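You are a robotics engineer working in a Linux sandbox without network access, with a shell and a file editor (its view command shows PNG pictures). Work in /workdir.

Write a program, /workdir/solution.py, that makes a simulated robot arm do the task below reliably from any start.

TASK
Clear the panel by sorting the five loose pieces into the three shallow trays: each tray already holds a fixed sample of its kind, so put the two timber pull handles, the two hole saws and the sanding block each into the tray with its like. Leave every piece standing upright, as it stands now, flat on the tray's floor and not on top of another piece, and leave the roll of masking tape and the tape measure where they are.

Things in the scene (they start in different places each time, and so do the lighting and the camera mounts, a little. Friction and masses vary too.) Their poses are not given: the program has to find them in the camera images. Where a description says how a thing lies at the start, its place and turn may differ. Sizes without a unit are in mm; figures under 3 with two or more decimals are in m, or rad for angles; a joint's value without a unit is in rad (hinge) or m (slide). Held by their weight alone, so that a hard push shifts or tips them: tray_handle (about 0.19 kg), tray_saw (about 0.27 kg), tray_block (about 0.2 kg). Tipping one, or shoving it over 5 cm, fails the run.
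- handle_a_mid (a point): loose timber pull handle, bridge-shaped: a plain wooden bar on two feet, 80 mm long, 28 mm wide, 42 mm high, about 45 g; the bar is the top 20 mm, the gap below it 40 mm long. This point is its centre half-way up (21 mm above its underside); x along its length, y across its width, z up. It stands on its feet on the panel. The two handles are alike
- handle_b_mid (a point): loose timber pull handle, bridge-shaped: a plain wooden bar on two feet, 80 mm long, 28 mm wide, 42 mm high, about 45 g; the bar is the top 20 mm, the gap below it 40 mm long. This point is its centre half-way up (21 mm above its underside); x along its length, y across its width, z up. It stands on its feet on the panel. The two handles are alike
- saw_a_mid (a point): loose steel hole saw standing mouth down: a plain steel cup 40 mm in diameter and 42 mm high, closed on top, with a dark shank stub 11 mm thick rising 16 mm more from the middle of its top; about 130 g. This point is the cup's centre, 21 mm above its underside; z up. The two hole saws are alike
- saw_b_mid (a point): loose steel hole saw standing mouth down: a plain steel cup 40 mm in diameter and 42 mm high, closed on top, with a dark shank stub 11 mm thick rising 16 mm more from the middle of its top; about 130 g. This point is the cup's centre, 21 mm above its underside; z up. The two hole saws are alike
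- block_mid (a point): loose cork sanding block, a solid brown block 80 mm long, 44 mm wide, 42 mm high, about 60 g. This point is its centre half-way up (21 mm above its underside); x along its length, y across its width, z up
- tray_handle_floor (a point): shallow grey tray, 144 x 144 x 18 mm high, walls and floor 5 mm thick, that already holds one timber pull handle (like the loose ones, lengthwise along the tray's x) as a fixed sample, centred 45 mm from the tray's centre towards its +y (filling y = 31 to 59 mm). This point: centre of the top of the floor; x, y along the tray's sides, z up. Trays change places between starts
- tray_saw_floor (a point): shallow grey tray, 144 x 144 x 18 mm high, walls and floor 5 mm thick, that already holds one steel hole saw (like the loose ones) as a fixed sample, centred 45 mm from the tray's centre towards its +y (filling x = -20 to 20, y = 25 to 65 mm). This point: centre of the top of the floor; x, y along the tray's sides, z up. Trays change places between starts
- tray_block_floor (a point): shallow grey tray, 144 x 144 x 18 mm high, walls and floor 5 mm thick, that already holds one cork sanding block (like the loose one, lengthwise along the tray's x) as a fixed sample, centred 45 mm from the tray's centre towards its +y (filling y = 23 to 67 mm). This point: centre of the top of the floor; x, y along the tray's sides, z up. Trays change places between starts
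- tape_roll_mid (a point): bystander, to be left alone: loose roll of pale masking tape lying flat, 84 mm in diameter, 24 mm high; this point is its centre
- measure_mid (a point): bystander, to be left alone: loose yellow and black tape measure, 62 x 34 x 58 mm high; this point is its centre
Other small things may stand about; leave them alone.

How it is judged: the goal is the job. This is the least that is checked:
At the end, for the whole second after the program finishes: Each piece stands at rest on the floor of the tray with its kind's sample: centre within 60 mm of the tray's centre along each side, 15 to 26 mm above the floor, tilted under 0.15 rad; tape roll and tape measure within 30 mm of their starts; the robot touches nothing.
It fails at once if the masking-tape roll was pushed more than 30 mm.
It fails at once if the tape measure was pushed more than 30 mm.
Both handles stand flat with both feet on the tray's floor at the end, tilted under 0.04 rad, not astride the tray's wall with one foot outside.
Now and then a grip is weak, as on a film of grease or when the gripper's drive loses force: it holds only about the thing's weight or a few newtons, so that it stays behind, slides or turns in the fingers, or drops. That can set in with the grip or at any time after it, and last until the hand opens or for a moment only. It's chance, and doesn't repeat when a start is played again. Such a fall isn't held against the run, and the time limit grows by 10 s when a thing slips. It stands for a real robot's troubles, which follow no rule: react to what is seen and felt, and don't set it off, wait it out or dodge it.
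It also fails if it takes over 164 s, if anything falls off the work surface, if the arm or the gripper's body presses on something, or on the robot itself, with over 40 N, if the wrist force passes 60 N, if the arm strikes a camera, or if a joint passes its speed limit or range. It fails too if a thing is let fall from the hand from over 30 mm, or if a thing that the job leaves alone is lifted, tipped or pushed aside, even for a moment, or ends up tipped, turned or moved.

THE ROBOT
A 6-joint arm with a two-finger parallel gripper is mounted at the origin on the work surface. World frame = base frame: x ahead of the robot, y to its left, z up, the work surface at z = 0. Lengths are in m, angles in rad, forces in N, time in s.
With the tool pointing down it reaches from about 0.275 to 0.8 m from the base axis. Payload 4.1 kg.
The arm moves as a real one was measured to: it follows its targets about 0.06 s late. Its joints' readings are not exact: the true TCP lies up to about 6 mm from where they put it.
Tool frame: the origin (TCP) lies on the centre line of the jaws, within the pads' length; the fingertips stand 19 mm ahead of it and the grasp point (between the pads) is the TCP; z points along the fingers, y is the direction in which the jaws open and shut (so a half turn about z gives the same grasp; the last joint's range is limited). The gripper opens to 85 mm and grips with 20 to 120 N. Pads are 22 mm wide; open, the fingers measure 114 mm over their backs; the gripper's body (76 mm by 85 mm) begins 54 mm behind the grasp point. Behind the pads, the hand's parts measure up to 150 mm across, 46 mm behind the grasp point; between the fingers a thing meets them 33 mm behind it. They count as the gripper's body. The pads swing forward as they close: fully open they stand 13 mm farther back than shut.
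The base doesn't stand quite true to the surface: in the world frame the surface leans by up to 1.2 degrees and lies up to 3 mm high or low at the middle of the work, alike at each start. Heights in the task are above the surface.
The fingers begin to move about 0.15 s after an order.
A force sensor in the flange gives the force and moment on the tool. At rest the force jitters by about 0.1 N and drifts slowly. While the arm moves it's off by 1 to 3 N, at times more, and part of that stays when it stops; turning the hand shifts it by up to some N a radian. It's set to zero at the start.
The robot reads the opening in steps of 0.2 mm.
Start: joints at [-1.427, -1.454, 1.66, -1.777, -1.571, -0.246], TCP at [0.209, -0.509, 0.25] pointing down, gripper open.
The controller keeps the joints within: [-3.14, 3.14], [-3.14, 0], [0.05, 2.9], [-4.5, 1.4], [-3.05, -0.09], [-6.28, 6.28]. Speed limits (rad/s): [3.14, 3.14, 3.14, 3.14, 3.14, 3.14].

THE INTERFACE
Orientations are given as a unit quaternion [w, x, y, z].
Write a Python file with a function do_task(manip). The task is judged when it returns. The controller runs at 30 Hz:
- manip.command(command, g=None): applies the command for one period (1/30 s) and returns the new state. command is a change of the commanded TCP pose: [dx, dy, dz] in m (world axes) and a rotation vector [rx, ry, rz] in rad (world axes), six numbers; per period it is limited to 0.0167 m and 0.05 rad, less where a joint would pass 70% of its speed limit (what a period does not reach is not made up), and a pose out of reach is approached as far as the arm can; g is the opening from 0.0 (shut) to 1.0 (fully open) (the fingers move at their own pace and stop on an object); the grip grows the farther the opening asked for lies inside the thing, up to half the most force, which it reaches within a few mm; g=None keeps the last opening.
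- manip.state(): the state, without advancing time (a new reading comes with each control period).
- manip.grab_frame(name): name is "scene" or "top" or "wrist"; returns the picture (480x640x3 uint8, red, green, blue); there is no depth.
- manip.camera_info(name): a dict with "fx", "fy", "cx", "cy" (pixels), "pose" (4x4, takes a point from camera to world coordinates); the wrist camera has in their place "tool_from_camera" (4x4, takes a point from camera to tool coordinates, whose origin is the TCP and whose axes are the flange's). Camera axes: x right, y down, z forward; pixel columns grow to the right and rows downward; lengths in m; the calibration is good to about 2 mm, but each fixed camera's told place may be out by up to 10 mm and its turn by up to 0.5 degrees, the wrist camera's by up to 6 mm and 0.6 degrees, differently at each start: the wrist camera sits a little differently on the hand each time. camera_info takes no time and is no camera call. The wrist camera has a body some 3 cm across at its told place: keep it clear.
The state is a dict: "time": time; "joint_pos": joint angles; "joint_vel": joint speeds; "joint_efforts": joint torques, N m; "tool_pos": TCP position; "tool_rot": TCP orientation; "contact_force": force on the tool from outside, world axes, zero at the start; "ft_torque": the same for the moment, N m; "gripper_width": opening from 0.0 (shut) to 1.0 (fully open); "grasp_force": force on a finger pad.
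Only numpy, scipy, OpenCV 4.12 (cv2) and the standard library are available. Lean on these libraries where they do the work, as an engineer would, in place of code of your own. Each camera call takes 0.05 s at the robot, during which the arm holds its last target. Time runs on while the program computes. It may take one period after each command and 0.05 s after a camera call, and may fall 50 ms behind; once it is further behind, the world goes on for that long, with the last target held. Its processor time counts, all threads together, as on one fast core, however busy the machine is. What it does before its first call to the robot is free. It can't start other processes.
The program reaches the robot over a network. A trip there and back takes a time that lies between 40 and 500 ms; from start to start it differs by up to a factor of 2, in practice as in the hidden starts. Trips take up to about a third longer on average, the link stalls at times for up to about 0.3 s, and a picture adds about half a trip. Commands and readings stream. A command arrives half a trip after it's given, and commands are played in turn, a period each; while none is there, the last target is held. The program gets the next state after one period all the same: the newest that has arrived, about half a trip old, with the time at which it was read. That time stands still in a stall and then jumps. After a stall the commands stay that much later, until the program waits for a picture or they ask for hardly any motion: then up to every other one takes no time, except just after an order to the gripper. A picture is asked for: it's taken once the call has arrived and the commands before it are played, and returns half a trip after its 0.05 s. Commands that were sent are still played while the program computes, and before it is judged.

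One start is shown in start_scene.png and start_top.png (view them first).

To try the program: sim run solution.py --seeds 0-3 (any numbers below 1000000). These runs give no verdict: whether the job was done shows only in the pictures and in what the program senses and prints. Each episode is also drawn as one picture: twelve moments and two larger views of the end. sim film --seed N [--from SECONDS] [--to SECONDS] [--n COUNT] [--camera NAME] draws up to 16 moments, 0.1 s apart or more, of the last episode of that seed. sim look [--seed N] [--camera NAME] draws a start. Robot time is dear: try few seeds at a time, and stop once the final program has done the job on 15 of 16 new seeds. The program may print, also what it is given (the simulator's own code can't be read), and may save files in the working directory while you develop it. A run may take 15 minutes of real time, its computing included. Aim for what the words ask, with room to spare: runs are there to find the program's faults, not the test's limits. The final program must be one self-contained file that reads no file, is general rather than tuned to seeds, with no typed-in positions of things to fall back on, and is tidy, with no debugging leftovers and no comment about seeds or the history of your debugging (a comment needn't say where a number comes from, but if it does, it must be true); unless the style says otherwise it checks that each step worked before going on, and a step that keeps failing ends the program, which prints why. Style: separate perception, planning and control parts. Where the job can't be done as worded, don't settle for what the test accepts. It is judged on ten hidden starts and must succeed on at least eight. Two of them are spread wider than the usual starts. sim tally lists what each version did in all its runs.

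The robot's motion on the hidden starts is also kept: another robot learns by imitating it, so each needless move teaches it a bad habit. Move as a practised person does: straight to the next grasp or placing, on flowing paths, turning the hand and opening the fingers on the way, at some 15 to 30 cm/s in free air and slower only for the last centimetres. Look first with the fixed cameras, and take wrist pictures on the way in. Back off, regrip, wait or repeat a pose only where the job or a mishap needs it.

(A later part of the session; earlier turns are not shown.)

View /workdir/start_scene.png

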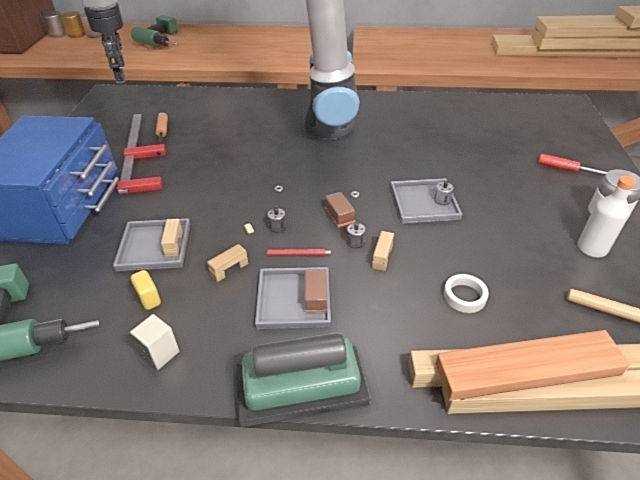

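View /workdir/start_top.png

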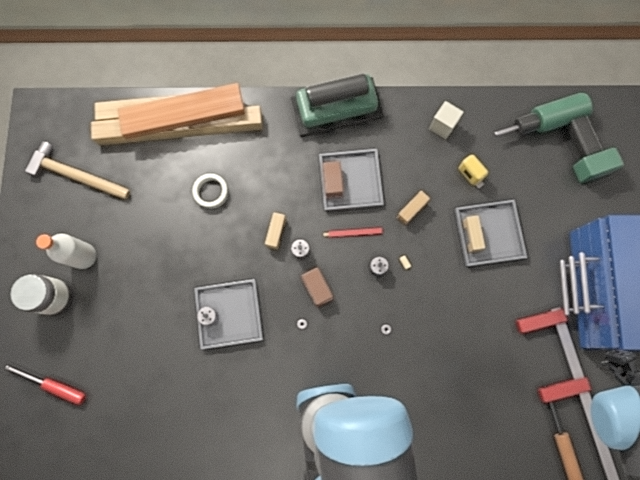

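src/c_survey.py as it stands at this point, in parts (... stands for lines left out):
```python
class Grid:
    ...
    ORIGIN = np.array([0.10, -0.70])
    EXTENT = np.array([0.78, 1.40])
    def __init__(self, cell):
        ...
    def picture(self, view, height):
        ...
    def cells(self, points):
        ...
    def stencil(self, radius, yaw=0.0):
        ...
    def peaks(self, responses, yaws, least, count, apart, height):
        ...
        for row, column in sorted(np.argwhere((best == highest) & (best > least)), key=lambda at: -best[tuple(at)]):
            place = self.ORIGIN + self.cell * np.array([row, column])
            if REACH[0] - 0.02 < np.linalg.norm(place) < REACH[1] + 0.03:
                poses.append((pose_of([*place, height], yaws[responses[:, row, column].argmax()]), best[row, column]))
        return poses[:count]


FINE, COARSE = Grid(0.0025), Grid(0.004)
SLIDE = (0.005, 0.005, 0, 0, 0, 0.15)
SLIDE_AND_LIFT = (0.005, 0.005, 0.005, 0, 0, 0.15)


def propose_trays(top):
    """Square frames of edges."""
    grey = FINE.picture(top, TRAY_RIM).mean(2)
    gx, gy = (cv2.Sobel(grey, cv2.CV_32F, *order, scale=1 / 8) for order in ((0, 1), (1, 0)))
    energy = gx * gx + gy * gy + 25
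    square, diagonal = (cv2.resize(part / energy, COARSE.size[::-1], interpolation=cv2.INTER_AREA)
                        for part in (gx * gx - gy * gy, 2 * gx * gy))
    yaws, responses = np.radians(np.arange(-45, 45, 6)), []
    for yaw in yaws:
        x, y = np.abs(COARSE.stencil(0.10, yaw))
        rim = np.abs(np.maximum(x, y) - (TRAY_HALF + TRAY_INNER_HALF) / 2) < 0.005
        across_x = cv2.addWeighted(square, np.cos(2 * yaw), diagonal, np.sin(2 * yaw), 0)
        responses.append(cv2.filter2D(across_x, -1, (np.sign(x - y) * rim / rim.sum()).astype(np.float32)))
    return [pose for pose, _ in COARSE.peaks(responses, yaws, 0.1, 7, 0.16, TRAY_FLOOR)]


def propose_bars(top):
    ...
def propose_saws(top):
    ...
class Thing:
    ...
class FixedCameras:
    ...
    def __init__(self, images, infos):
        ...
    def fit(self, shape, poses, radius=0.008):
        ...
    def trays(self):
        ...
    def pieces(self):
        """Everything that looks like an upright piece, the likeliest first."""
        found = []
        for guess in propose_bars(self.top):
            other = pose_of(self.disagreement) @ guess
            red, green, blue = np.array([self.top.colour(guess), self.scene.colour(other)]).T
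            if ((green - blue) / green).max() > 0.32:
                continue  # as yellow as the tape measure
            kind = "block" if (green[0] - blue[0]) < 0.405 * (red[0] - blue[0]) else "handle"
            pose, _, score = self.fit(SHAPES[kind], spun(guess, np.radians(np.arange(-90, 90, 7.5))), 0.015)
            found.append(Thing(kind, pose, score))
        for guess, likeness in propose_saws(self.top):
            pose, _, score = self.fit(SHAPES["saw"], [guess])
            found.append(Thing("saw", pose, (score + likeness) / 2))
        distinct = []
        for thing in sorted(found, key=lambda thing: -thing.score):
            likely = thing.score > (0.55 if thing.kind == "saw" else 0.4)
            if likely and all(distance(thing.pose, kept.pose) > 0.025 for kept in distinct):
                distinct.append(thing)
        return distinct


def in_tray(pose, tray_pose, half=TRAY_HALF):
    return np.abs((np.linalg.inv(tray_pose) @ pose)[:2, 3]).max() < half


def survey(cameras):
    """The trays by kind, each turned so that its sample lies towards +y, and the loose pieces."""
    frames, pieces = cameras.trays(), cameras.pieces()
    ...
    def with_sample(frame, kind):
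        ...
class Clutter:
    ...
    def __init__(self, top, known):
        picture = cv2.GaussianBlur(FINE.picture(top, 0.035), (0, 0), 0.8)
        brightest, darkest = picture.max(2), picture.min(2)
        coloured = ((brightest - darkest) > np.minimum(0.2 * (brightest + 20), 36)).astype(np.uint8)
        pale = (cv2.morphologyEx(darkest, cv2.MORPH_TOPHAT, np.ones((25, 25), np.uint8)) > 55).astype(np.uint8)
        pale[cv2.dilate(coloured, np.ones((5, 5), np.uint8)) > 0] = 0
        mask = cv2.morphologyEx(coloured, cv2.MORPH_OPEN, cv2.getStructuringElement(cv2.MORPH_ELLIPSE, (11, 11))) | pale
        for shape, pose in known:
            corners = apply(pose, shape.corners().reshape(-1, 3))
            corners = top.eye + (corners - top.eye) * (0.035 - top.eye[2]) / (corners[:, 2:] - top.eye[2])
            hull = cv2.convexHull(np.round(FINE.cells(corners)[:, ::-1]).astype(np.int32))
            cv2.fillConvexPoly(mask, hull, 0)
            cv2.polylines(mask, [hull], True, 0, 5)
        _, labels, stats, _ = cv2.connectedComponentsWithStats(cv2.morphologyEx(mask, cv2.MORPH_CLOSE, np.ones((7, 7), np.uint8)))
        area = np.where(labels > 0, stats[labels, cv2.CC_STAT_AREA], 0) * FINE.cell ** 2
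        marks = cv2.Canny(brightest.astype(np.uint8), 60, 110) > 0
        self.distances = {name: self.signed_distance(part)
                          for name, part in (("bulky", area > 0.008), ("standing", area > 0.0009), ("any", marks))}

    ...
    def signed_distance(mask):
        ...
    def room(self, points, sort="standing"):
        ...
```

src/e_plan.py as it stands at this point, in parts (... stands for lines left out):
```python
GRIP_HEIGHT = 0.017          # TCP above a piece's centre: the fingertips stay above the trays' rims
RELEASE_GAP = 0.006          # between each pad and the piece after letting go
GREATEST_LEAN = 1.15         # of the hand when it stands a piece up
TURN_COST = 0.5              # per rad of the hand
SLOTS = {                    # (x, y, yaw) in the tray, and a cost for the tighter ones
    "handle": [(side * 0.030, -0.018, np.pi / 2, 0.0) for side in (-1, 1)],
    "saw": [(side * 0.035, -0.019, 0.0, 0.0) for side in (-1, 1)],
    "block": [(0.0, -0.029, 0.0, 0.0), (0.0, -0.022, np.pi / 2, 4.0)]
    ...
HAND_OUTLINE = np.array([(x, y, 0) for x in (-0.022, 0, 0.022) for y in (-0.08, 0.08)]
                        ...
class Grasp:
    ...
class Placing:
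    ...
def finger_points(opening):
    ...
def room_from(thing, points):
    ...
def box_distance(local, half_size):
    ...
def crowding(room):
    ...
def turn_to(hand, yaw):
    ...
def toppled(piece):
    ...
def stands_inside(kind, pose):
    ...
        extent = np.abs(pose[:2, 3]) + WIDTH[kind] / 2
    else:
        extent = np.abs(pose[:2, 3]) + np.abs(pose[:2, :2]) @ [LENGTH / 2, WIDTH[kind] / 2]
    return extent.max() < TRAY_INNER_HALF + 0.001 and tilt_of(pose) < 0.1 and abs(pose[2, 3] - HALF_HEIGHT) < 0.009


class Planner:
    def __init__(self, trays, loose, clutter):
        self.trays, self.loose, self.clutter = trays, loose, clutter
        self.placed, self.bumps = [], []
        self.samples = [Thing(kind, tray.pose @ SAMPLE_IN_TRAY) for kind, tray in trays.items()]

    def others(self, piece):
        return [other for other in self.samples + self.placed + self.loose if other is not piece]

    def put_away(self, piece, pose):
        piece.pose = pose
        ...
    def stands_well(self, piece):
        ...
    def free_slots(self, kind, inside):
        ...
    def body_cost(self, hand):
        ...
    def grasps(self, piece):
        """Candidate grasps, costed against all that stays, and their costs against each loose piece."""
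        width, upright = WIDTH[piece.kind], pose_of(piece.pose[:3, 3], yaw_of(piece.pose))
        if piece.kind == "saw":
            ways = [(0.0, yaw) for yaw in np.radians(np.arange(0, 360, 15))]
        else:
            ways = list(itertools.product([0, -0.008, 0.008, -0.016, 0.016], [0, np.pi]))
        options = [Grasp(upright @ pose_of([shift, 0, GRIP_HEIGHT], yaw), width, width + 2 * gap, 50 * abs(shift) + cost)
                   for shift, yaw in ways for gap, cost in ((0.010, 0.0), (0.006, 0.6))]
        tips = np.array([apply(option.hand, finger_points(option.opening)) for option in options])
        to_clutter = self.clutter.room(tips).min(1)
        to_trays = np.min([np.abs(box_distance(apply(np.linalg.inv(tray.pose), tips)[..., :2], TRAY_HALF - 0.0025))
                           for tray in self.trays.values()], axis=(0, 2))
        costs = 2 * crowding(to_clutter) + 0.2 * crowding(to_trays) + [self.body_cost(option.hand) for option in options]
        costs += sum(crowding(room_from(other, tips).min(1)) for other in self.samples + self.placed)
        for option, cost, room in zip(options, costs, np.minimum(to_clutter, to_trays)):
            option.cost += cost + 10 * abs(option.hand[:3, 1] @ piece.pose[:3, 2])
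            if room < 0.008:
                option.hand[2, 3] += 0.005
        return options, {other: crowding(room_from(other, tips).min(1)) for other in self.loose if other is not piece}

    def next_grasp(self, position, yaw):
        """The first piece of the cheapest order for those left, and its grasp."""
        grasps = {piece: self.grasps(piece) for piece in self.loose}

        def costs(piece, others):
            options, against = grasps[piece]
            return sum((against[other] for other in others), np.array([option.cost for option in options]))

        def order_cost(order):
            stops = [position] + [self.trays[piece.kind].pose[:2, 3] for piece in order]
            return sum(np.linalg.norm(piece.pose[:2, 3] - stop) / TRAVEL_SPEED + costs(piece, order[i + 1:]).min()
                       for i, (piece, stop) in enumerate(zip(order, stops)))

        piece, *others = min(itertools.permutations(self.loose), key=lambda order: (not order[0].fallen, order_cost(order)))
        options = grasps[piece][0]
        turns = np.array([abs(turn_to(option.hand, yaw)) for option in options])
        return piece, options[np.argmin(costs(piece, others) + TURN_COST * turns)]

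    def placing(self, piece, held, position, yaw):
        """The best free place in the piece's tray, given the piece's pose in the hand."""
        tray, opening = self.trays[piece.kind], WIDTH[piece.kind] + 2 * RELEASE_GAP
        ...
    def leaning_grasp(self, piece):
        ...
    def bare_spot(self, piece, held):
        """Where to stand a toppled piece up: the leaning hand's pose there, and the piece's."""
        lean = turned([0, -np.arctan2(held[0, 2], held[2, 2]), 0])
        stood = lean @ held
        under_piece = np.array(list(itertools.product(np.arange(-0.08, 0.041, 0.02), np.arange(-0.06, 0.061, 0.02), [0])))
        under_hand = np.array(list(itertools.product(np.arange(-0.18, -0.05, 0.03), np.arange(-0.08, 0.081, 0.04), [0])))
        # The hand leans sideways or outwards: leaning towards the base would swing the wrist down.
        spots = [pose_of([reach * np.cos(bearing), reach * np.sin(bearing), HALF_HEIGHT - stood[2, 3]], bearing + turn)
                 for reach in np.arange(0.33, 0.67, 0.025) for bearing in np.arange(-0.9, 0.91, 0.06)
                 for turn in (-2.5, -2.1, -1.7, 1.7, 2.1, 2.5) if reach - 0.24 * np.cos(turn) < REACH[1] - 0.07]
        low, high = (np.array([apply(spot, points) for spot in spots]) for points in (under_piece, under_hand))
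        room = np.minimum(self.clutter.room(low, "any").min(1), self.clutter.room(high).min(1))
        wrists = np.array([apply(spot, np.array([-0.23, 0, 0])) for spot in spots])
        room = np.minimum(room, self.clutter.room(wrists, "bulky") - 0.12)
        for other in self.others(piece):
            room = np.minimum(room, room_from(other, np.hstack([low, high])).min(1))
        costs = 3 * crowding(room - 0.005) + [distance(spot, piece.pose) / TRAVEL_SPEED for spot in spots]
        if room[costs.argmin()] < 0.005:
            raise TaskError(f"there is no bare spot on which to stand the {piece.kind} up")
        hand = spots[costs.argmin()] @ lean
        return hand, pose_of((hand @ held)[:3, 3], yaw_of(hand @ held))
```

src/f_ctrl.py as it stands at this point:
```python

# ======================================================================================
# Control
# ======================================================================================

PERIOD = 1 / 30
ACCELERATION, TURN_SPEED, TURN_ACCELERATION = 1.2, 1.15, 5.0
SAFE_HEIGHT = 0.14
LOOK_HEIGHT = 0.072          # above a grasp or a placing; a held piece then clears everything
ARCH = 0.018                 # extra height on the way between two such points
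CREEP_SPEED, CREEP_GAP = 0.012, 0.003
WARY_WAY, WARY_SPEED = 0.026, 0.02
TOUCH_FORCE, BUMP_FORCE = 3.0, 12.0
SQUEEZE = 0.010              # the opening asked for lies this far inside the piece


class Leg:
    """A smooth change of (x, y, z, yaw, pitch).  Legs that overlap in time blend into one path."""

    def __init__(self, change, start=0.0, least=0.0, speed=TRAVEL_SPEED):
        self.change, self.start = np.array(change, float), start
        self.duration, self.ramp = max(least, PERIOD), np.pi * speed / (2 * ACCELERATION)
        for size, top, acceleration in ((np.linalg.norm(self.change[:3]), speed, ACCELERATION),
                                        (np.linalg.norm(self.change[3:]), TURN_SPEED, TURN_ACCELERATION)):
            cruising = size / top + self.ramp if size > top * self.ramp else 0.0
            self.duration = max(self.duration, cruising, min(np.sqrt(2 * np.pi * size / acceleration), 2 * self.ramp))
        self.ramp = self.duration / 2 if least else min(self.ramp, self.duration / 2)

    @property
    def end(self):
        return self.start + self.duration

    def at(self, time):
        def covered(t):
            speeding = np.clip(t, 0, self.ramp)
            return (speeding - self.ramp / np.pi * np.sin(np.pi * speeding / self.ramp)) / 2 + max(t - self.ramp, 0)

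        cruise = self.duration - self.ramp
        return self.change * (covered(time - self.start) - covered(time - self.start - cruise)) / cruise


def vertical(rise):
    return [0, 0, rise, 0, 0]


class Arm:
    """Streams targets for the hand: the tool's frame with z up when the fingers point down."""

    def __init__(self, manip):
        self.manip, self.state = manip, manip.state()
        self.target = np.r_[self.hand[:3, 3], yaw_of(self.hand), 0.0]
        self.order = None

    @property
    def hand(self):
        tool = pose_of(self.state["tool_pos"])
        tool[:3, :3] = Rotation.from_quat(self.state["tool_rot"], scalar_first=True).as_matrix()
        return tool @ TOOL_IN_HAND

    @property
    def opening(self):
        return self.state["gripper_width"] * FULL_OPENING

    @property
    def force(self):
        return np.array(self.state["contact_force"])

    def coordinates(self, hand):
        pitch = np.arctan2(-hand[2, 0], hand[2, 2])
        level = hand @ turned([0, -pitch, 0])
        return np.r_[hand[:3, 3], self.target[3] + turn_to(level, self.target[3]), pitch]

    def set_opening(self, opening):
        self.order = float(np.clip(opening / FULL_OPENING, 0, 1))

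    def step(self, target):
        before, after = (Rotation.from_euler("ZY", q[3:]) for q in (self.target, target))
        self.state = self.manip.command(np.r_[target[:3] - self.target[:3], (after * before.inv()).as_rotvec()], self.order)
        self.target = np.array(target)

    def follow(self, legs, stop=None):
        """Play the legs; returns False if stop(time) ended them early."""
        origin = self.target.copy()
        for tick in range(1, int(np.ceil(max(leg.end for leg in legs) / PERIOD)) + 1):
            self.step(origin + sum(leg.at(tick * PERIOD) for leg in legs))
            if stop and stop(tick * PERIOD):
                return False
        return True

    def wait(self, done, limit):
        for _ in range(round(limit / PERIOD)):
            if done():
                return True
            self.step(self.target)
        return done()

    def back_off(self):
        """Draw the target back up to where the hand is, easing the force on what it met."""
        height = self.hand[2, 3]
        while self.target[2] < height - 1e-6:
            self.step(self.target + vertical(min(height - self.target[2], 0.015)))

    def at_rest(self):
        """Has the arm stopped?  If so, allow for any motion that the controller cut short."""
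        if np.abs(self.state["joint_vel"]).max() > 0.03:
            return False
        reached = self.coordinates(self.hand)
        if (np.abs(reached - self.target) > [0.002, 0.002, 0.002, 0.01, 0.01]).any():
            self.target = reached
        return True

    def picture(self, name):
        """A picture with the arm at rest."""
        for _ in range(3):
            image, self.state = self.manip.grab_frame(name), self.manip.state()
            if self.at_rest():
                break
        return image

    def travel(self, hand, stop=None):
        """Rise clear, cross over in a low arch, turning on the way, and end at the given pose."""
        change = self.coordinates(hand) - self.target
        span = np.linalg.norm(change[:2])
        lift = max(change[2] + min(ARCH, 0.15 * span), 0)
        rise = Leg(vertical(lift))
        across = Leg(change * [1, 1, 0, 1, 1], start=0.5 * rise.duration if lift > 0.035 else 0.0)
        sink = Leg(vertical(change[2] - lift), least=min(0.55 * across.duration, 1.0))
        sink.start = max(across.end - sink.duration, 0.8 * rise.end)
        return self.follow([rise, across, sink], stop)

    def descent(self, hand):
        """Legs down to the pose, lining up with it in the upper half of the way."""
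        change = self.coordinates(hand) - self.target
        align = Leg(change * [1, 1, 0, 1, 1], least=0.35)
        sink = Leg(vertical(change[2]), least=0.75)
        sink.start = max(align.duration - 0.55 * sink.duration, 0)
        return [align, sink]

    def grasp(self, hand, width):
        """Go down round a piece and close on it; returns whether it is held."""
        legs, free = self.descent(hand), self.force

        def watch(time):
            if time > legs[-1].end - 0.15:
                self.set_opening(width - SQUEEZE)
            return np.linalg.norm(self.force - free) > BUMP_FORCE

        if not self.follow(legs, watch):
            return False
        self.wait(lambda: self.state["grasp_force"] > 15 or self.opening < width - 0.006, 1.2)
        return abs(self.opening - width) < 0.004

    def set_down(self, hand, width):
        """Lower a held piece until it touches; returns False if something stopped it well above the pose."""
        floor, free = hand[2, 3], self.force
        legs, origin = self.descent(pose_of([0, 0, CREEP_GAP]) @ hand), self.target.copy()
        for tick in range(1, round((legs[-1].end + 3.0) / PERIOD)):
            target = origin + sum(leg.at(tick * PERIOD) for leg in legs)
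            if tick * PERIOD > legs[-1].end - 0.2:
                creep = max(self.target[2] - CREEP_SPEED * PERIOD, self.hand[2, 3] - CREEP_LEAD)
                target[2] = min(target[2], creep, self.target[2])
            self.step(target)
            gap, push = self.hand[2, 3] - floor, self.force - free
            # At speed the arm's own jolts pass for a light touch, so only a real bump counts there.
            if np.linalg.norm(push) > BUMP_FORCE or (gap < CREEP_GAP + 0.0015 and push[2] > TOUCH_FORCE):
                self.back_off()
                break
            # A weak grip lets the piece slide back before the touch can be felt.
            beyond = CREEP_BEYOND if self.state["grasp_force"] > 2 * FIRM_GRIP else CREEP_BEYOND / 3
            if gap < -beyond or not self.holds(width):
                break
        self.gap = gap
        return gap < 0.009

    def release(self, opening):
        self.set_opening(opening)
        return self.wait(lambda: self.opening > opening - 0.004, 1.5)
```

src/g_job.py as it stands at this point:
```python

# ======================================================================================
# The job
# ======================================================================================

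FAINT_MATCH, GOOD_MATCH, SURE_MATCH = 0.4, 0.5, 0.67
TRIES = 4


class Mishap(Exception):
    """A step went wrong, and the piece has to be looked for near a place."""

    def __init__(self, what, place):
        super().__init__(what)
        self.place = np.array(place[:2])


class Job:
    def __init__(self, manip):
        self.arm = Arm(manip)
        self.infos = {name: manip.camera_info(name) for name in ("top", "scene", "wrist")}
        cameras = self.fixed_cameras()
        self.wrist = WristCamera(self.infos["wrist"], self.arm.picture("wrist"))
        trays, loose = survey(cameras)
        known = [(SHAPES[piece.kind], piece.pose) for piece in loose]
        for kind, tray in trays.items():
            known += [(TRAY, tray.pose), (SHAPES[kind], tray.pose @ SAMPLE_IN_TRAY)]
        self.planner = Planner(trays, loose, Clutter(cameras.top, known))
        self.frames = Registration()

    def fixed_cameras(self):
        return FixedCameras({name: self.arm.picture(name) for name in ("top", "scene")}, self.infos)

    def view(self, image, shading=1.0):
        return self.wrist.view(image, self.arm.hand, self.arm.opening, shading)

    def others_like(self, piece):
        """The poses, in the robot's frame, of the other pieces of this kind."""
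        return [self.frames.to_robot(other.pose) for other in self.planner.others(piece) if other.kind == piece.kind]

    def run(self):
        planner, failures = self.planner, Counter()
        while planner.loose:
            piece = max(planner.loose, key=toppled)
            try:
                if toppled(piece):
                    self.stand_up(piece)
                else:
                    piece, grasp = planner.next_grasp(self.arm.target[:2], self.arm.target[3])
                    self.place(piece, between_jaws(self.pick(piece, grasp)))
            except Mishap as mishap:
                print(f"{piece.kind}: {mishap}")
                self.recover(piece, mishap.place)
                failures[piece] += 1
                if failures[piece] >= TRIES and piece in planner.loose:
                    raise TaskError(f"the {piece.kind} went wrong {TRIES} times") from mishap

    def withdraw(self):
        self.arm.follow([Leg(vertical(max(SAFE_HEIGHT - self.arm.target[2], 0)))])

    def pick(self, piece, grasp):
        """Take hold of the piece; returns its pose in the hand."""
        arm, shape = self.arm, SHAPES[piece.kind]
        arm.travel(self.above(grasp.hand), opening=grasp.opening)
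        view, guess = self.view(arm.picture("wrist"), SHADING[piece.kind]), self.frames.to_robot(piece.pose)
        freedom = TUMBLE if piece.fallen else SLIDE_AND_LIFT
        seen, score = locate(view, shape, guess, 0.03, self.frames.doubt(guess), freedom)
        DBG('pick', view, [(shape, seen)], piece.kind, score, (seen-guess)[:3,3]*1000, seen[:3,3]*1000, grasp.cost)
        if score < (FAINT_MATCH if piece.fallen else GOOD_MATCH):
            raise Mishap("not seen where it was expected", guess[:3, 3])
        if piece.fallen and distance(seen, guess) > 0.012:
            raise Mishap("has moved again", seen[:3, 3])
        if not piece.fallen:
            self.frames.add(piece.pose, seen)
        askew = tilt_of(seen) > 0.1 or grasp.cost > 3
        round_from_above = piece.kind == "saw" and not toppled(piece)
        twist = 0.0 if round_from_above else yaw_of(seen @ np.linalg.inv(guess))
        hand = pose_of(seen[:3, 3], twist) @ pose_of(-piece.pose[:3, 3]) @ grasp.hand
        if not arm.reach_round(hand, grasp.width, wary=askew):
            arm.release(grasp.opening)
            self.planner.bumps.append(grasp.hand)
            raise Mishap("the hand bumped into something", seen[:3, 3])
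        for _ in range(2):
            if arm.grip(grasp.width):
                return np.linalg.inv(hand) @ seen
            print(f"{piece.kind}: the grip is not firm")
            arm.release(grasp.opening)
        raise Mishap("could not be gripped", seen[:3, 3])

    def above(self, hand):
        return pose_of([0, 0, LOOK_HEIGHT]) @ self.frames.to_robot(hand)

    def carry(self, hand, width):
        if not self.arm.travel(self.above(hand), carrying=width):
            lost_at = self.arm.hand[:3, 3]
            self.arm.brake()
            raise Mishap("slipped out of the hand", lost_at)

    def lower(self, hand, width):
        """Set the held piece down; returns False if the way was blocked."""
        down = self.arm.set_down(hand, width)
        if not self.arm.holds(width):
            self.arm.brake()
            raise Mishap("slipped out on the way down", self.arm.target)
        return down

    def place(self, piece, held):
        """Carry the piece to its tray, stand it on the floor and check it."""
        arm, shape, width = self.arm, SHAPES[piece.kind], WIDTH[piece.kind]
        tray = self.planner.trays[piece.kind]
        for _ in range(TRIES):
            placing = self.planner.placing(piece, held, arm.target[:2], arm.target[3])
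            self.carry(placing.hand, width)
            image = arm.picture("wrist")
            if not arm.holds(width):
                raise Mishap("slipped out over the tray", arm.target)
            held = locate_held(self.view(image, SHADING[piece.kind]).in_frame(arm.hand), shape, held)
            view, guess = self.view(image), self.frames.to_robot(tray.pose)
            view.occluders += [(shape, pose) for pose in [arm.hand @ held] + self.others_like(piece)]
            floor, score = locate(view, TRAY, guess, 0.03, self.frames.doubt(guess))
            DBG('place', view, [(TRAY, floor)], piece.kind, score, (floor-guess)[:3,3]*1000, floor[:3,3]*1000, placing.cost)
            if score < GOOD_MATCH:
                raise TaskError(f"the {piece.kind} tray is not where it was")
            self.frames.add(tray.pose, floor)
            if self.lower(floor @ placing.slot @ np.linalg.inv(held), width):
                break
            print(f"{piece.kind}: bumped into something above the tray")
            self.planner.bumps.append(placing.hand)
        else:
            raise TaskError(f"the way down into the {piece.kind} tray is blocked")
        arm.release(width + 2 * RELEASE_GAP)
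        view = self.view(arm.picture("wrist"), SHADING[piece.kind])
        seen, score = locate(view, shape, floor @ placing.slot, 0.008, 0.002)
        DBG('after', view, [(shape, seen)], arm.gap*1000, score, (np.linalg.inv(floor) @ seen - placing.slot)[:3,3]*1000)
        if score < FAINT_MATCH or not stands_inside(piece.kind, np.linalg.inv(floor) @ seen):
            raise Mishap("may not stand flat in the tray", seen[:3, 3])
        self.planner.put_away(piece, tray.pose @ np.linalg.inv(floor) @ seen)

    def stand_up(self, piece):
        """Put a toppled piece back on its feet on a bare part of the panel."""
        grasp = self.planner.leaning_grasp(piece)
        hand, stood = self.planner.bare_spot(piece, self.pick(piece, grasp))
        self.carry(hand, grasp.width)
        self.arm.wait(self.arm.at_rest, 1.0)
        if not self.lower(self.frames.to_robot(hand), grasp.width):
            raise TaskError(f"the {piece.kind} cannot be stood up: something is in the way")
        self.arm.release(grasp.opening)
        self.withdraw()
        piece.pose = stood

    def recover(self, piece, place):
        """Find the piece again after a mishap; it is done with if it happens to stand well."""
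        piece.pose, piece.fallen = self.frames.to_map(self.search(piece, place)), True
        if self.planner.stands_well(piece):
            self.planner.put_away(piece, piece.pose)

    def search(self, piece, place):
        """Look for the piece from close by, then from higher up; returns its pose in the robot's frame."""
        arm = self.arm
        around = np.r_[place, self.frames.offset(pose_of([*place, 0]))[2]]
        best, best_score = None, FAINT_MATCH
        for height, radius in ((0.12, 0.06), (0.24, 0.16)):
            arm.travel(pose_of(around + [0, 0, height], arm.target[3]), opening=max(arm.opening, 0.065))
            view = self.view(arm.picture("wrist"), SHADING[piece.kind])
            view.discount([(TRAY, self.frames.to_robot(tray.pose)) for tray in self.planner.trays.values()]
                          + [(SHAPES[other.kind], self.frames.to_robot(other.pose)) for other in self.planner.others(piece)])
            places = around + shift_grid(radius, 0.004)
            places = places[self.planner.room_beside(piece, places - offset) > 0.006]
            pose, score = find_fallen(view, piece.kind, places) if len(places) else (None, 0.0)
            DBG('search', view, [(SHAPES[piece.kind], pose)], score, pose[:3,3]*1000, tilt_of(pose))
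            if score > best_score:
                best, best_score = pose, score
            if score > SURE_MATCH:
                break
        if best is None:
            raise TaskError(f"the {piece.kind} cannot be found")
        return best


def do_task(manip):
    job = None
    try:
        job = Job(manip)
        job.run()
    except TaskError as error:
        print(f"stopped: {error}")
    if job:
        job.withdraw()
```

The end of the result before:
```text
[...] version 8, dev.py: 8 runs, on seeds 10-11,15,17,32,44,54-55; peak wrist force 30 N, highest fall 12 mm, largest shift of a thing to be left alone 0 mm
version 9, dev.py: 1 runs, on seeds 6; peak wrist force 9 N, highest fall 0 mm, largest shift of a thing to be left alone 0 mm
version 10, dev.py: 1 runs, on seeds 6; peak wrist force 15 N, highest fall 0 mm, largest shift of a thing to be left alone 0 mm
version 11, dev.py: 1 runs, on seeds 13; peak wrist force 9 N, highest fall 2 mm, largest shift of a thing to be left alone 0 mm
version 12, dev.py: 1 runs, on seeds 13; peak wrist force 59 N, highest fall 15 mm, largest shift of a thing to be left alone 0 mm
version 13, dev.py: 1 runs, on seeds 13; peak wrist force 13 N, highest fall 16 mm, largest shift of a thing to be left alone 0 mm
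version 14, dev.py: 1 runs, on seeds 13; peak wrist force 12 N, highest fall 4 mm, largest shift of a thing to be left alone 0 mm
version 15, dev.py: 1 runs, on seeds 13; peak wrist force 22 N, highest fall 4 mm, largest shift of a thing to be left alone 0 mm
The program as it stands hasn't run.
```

```bash
cd /workdir && python3 - <<'EOF'
import re
def sub(f, a, b):
    s = open(f).read()
    assert s.count(a) == 1, (f, a, s.count(a))
    open(f, 'w').write(s.replace(a, b))
c='src/c_survey.py'
sub(c, '''def in_tray(pose, tray_pose, half=TRAY_HALF):
    return np.abs((np.linalg.inv(tray_pose) @ pose)[:2, 3]).max() < half''','''def in_tray(pose, tray_pose):
    return np.abs((np.linalg.inv(tray_pose) @ pose)[:2, 3]).max() < TRAY_HALF''')
sub(c, '''        rim = np.abs(np''', '''        walls = np.abs(np''')
sub(c, '''* rim / rim.sum())''', '''* walls / walls.sum())''')
sub(c, '''FINE, COARSE = Grid(0.0025), Grid(0.004)
''', '''FINE, COARSE = Grid(0.0025), Grid(0.004)
# The freedom a fit has: the expected shifts along x, y, z and turns about them.
''')
sub(c, "< 0.405 * (red[0]", "< 0.41 * (red[0]")
sub(c, '''        _, labels, stats, _ = cv2.connectedComponentsWithStats(cv2.morphologyEx(mask, cv2.MORPH_CLOSE, np.ones((7, 7), np.uint8)))
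''','''        mask = cv2.morphologyEx(mask, cv2.MORPH_CLOSE, np.ones((7, 7), np.uint8))
        _, labels, stats, _ = cv2.connectedComponentsWithStats(mask)
''')
d='src/d_wrist.py'
sub(d, '''    if view.score(shape, moved) > view.score(shape, steady) + 0.05 + min(0.6 * tilt_of(moved @ np.linalg.inv(gripped)), 0.17):
        return between_jaws(moved)
    return between_jaws(steady)
''','''    margin = 0.05 + min(0.6 * tilt_of(moved @ np.linalg.inv(gripped)), 0.17)
    return between_jaws(moved if view.score(shape, moved) > view.score(shape, steady) + margin else steady)
''')
e='src/e_plan.py'
sub(e, '''        options = [Grasp(upright @ pose_of([shift, 0, GRIP_HEIGHT], yaw), width, width + 2 * gap, 50 * abs(shift) + cost)
                   for shift, yaw in ways for gap, cost in ((0.010, 0.0), (0.006, 0.6))]
''','''        options = [Grasp(upright @ pose_of([shift, 0, GRIP_HEIGHT], yaw), width, width + 2 * gap,
                         50 * abs(shift) + cost)
                   for shift, yaw in ways for gap, cost in ((0.010, 0.0), (0.006, 0.6))]
''')
sub(e, '''        costs = 2 * crowding(to_clutter) + 0.2 * crowding(to_trays) + [self.body_cost(option.hand) for option in options]
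''','''        costs = 2 * crowding(to_clutter) + 0.2 * crowding(to_trays)
        costs += [self.body_cost(option.hand) for option in options]
''')
sub(e, '''        piece, *others = min(itertools.permutations(self.loose), key=lambda order: (not order[0].fallen, order_cost(order)))
''','''        piece, *others = min(itertools.permutations(self.loose),
                             key=lambda order: (not order[0].fallen, order_cost(order)))
''')
sub(e, '''        under_piece = np.array(list(itertools.product(np.arange(-0.08, 0.041, 0.02), np.arange(-0.06, 0.061, 0.02), [0])))
        under_hand = np.array(list(itertools.product(np.arange(-0.18, -0.05, 0.03), np.arange(-0.08, 0.081, 0.04), [0])))
''','''        under_piece = np.mgrid[-0.08:0.041:0.02, -0.06:0.061:0.02, :1].reshape(3, -1).T
        under_hand = np.mgrid[-0.18:-0.05:0.03, -0.08:0.081:0.04, :1].reshape(3, -1).T
''')
f='src/f_ctrl.py'
sub(f, '''SAFE_HEIGHT = 0.14
''','''SAFE_HEIGHT = 0.14           # of the TCP, with the fingertips clear of everything on the panel
''')
sub(f, '''CREEP_SPEED, CREEP_GAP, CREEP_BEYOND = 0.015, 0.004, 0.007
''','''CREEP_SPEED = 0.015          # while feeling for the floor
CREEP_GAP = 0.004            # the feeling starts this far above where the floor is expected
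CREEP_BEYOND = 0.007         # and ends this far below it
''')
sub(f, '''WARY_WAY, WARY_SPEED = 0.026, 0.02
''','''BLOCKED_GAP = 0.009          # a piece stopped this far above the floor has met something else
WARY_WAY = 0.026             # the last stretch to a tilted or crowded piece is taken slowly
WARY_SPEED = 0.02
''')
sub(f, "return gap < 0.009", "return gap < BLOCKED_GAP")
g='src/g_job.py'
sub(g, "askew = tilt_of(seen)", "wary = tilt_of(seen)")
sub(g, "wary=askew)", "wary)")
sub(g, '''            view.discount([(TRAY, self.frames.to_robot(tray.pose)) for tray in self.planner.trays.values()]
                          + [(SHAPES[other.kind], self.frames.to_robot(other.pose)) for other in self.planner.others(piece)])
''','''            view.discount([(shape, self.frames.to_robot(pose)) for shape, pose in self.planner.known(piece)])
''')
sub(e, '''    def room_beside(self''','''    def known(self, piece=None):
        """The shapes and poses of the trays and of all the pieces but this one."""
        return ([(TRAY, tray.pose) for tray in self.trays.values()]
                + [(SHAPES[other.kind], other.pose) for other in self.others(piece)])

    def room_beside(self''')
sub(e, '''    def __init__(self, trays, loose, clutter):
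        self.trays, self.loose, self.clutter = trays, loose, clutter
        self.placed, self.bumps = [], []
        self.samples = [Thing(kind, tray.pose @ SAMPLE_IN_TRAY) for kind, tray in trays.items()]
''','''    """Keeps the map of the panel and chooses what to take next, how, and where to put it."""

    def __init__(self, trays, loose, top_view):
        self.trays, self.loose = trays, loose
        self.placed, self.bumps = [], []
        self.samples = [Thing(kind, tray.pose @ SAMPLE_IN_TRAY) for kind, tray in trays.items()]
        self.clutter = Clutter(top_view, self.known())
''')
sub(g, '''class Job:
    def __init__(self, manip):''','''class Job:
    """Runs the steps, checks each one and recovers from mishaps."""

    def __init__(self, manip):''')
sub(g, '''        trays, loose = survey(cameras)
        known = [(SHAPES[piece.kind], piece.pose) for piece in loose]
        for kind, tray in trays.items():
            known += [(TRAY, tray.pose), (SHAPES[kind], tray.pose @ SAMPLE_IN_TRAY)]
        self.planner = Planner(trays, loose, Clutter(cameras.top, known))
        self.frames = Registration()
''','''        self.planner, self.frames = self.map_panel(cameras), Registration()

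    def map_panel(self, cameras):
        """A planner for the layout seen, from fresh pictures if the first ones leave something unfound."""
        try:
            return Planner(*survey(cameras), cameras.top)
        except TaskError as error:
            print(f"{error}: looking again")
            cameras = self.fixed_cameras()
            return Planner(*survey(cameras), cameras.top)
''')
sub(g, '''        job.run()
''','''        job.run()
        print("done: all five pieces were seen standing in their trays")
''')
EOF
grep -n "Planner(\|Clutter(" *.py | grep -v "^solution\|^dev.py"; cat t1.py
```

```text
p2.py:860:        self.planner = Planner(trays, loose, Clutter(cameras.top, known))
t1.py:12:    cl=Clutter(C.top,[(SHAPES[p.kind],p.pose) for p in lo]+[(TRAY,t.pose) for t in tr.values()]+[(SHAPES[t.kind],t.pose@SAMPLE_IN_TRAY) for t in tr.values()])
t1.py:15:    P=Planner(tr,list(lo),cl); pos,yaw=np.array([.2,-.5]),-1.2; cs=[];ps=[]
t3.py:15:    cl=Clutter(C.top,[(SHAPES[p.kind],p.pose) for p in lo]+[(TRAY,t.pose) for t in tr.values()]+[(SHAPES[t.kind],t.pose@SAMPLE_IN_TRAY) for t in tr.values()])
import pickle,time,sys,glob
exec(''.join(open(f).read() for f in sorted(glob.glob('src/[a-f]_*.py'))))
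np.set_printoptions(precision=2,suppress=True,linewidth=200)
ims=[];XY=[];TT=[]
for s in range(64):
    d=pickle.load(open(f'data/s{s}.pkl','rb'))
    t=time.process_time()
    C=FixedCameras(d,{n:d[n+'_i'] for n in ('top','scene')})
    try: tr,lo=survey(C)
    except TaskError as e: print(s,'FAIL',e); continue
    t1=time.process_time()
    cl=Clutter(C.top,[(SHAPES[p.kind],p.pose) for p in lo]+[(TRAY,t.pose) for t in tr.values()]+[(SHAPES[t.kind],t.pose@SAMPLE_IN_TRAY) for t in tr.values()])
    W=WristCamera(d['wrist_i'],d['wrist'])
    rest=[(p.kind[0],round(float(p.score),2)) for p in C.pieces() if p.score>.55 and not any(in_tray(p.pose,t.pose) for t in tr.values()) and all(distance(p.pose,q.pose)>.01 for q in lo)]
    P=Planner(tr,list(lo),cl); pos,yaw=np.array([.2,-.5]),-1.2; cs=[];ps=[]
    while P.loose:
        pc,g=P.next_grasp(pos,yaw); yaw+=turn_to(g.hand,yaw); held=between_jaws(np.linalg.inv(g.hand)@pc.pose)
        o,ag=P.grasps(pc); i=[k for k,x in enumerate(o) if np.allclose(x.hand,g.hand) and x.opening==g.opening][0]
        cs.append(g.cost+sum(a[i] for a in ag.values()))
        pl=P.placing(pc,held,g.hand[:2,3],yaw); yaw+=turn_to(pl.hand,yaw); pos=pl.hand[:2,3]
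        ps.append(float(cl.room(apply(pl.hand,HAND_OUTLINE),'bulky').min()*1000)); ps[-1]<8 and print('   tight',pc.kind,pl.hand[:2,3],ps[-1])
        if pc.kind=='block': bs=(pl.slot[:2,3]*1000).round(),round(wrap(yaw_of(pl.slot),np.pi),2)
        XY.append(pc.pose[:2,3].copy()); P.put_away(pc,tr[pc.kind].pose@pl.slot)
    TT+=[[*t.pose[:2,3],yaw_of(t.pose)] for t in tr.values()]
    print(s,'%.2f'%(t1-t),np.array([p.score for p in lo]),rest,'tray',np.array([t.score for t in tr.values()]),'graspcost %.1f'%max(cs),'bulky %.0f'%min(ps),*bs)
print(np.min(XY,0),np.max(XY,0),np.min(TT,0),np.max(TT,0))
```

```bash
cd /workdir && sed -i 's/^    cl=Clutter.*$//; s/P=Planner(tr,list(lo),cl);/P=Planner(tr,list(lo),C.top); cl=P.clutter;/' t1.py && OMP_NUM_THREADS=1 python3 t1.py > t1.txt; grep -c graspcost t1.txt; grep -i "fail\|tight" t1.txt
cat > build.sh <<'EOF'
cat src/[a-y]_*.py | grep -v "DBG(" | grep -v "self.gap = gap" > solution.py
EOF
sh build.sh; awk 'length>120{print FILENAME": "FNR}' solution.py; python3 -m pyflakes solution.py 2>&1 | head; wc -l solution.py
python3 -c "
import numpy as np,itertools
a=np.mgrid[-0.08:0.041:0.02, -0.06:0.061:0.02, :1].reshape(3, -1).T;b=np.array(list(itertools.product(np.arange(-0.08, 0.041, 0.02), np.arange(-0.06, 0.061, 0.02), [0])));print(np.allclose(a,b))
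a=np.mgrid[-0.18:-0.05:0.03, -0.08:0.081:0.04, :1].reshape(3, -1).T;b=np.array(list(itertools.product(np.arange(-0.18, -0.05, 0.03), np.arange(-0.08, 0.081, 0.04), [0])));print(np.allclose(a,b))"
```

```text
64
   tight handle [ 0.44 -0.4 ] -4.620997905731201
   tight handle [0.58 0.34] -9.712883949279785
1328 solution.py
True
True
```

```bash
cd /workdir && grep -A1 tight t1.txt; sim run solution.py --seeds 15,32,44
```

```text
   tight handle [ 0.44 -0.4 ] -4.620997905731201
9 0.34 [0.84 0.8  0.82 0.81 0.85] [('s', 0.59), ('s', 0.55)] tray [1.61 1.69 1.74] graspcost 0.0 bulky -5 [  0. -29.] 0.0
--
   tight handle [0.58 0.34] -9.712883949279785
29 0.36 [0.9  0.89 0.82 0.8  0.83] [('s', 0.56)] tray [1.66 1.71 1.71] graspcost 0.0 bulky -10 [  0. -29.] 0.0
seed 15: ran (35.31 s, 1.11 s of it while the program computed)
  peaks (forces smoothed over 0.04 s; joint_speed as a share of its limit): {'wrist_N': 20.61, 'joint_speed': 0.49}
  printed:
    done: all five pieces were seen standing in their trays
seed 32: ran (39.78 s, 1.05 s of it while the program computed)
  peaks (forces smoothed over 0.04 s; joint_speed as a share of its limit): {'wrist_N': 13.5, 'joint_speed': 0.43}
  printed:
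    done: all five pieces were seen standing in their trays
seed 44: ran (35.83 s, 0.88 s of it while the program computed)
  peaks (forces smoothed over 0.04 s; joint_speed as a share of its limit): {'wrist_N': 28.23, 'joint_speed': 0.58}
  printed:
    done: all five pieces were seen standing in their trays
seed 15 drawn, picture: /workdir/pics/film_115_15.png
seed 32 drawn, picture: /workdir/pics/film_115_32.png
seed 44 drawn, picture: /workdir/pics/film_115_44.png
3 run
```

View /workdir/pics/film_115_15.png

View /workdir/pics/film_115_32.png

View /workdir/pics/film_115_44.png

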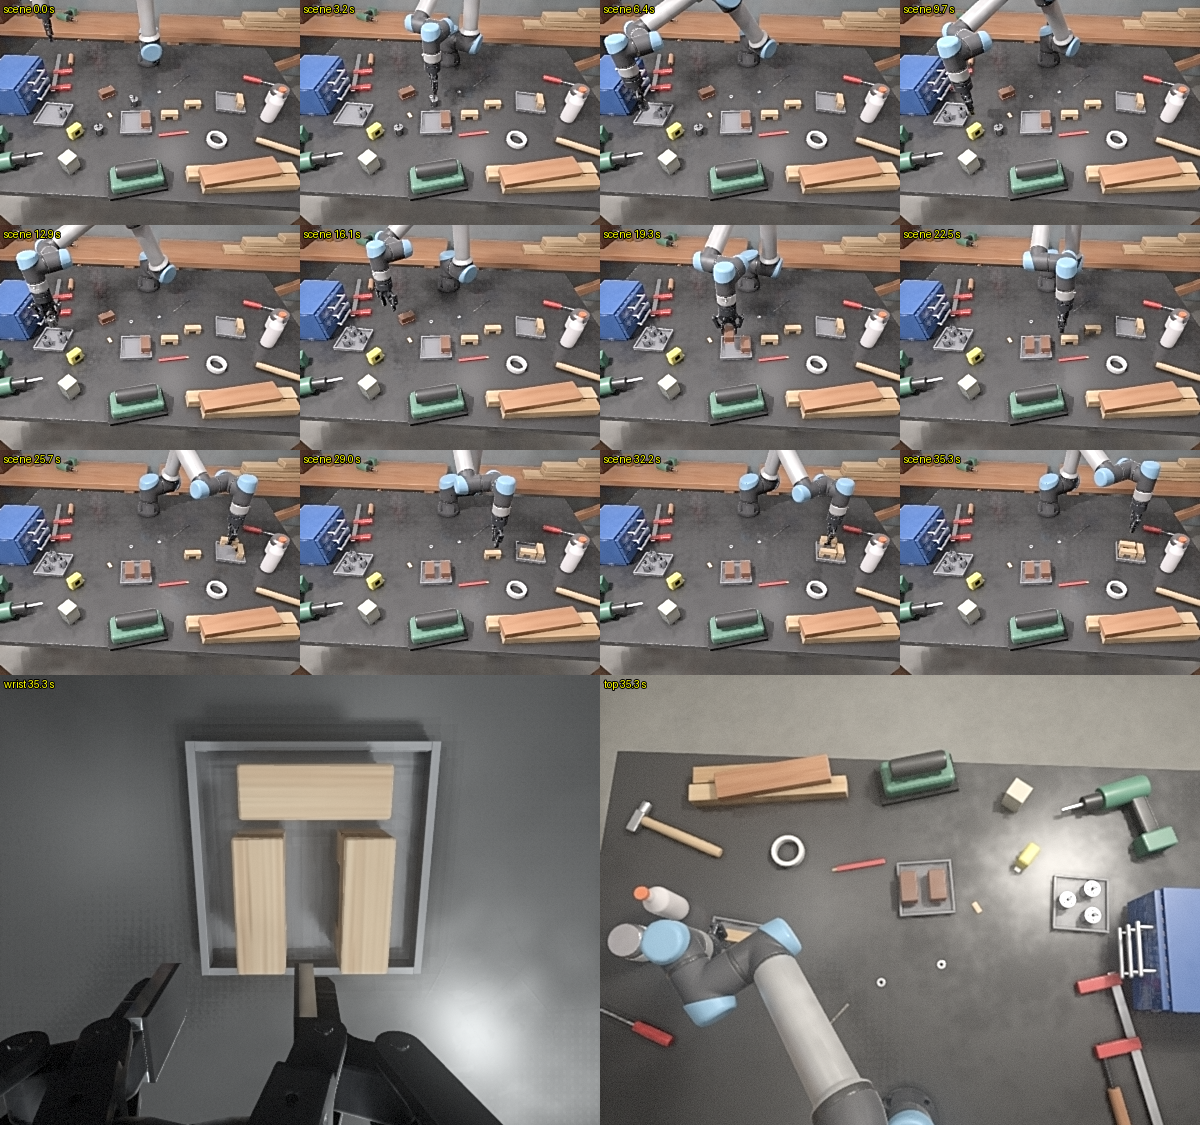

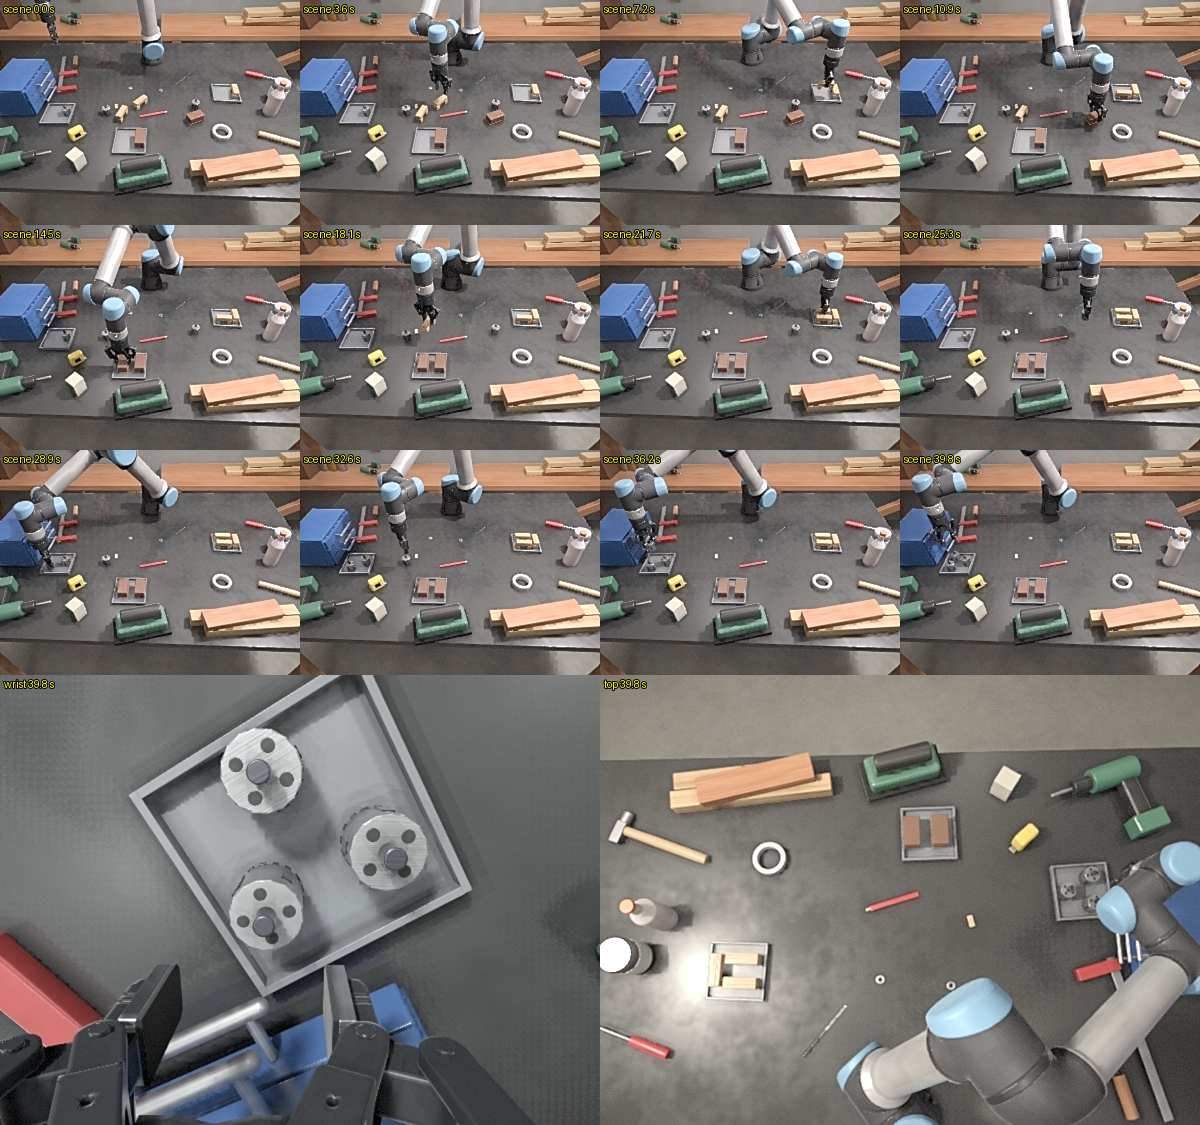

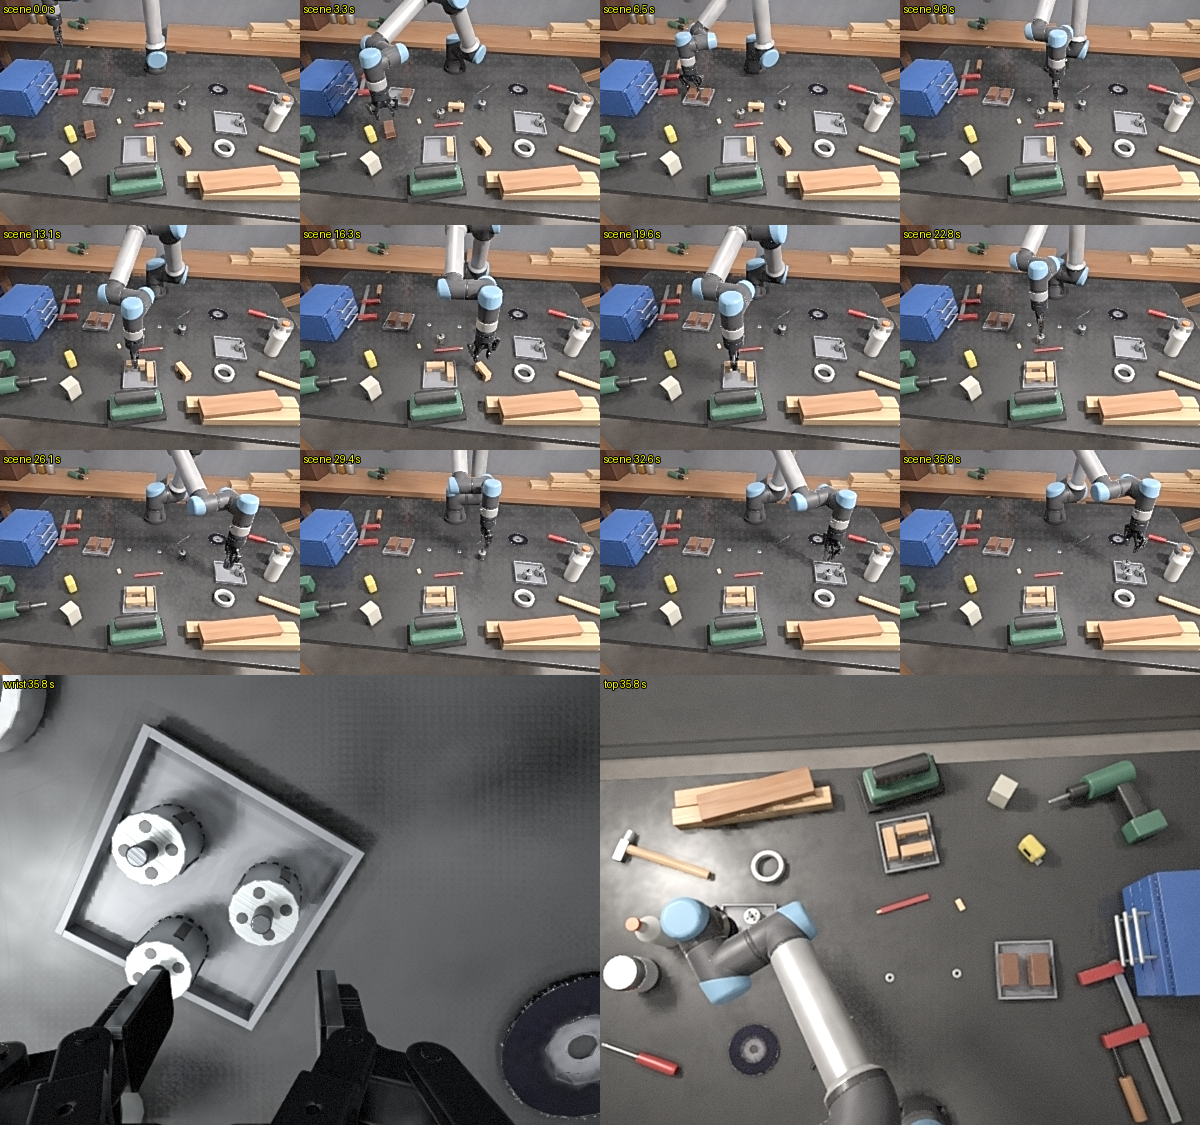

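```bash
cd /workdir && sim run solution.py --seeds 100-103; sim tally | tail -2
```

```text
seed 100: ran (34.29 s, 0.61 s of it while the program computed)
  peaks (forces smoothed over 0.04 s; joint_speed as a share of its limit): {'wrist_N': 24.39, 'joint_speed': 0.52}
  printed:
    done: all five pieces were seen standing in their trays
seed 101: ran (35.01 s, 0.6 s of it while the program computed)
  peaks (forces smoothed over 0.04 s; joint_speed as a share of its limit): {'wrist_N': 19.36, 'joint_speed': 0.46}
  printed:
    done: all five pieces were seen standing in their trays
seed 102: ran (34.06 s, 0.78 s of it while the program computed)
  peaks (forces smoothed over 0.04 s; joint_speed as a share of its limit): {'wrist_N': 15.51, 'joint_speed': 0.48}
  printed:
    done: all five pieces were seen standing in their trays
seed 103: ran (36.72 s, 0.84 s of it while the program computed)
  peaks (forces smoothed over 0.04 s; joint_speed as a share of its limit): {'wrist_N': 32.76, 'joint_speed': 0.32}
  printed:
    done: all five pieces were seen standing in their trays
seed 100 drawn, picture: /workdir/pics/film_119_100.png
seed 101 drawn, picture: /workdir/pics/film_119_101.png
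seed 102 drawn, picture: /workdir/pics/film_119_102.png
seed 103 drawn, picture: /workdir/pics/film_119_103.png
4 run
version 15, dev.py: 1 runs, on seeds 13; peak wrist force 22 N, highest fall 4 mm, largest shift of a thing to be left alone 0 mm
version 16, solution.py as it stands: 7 runs, on seeds 15,32,44,100-103; peak wrist force 33 N, highest fall 0 mm, largest shift of a thing to be left alone 0 mm
```

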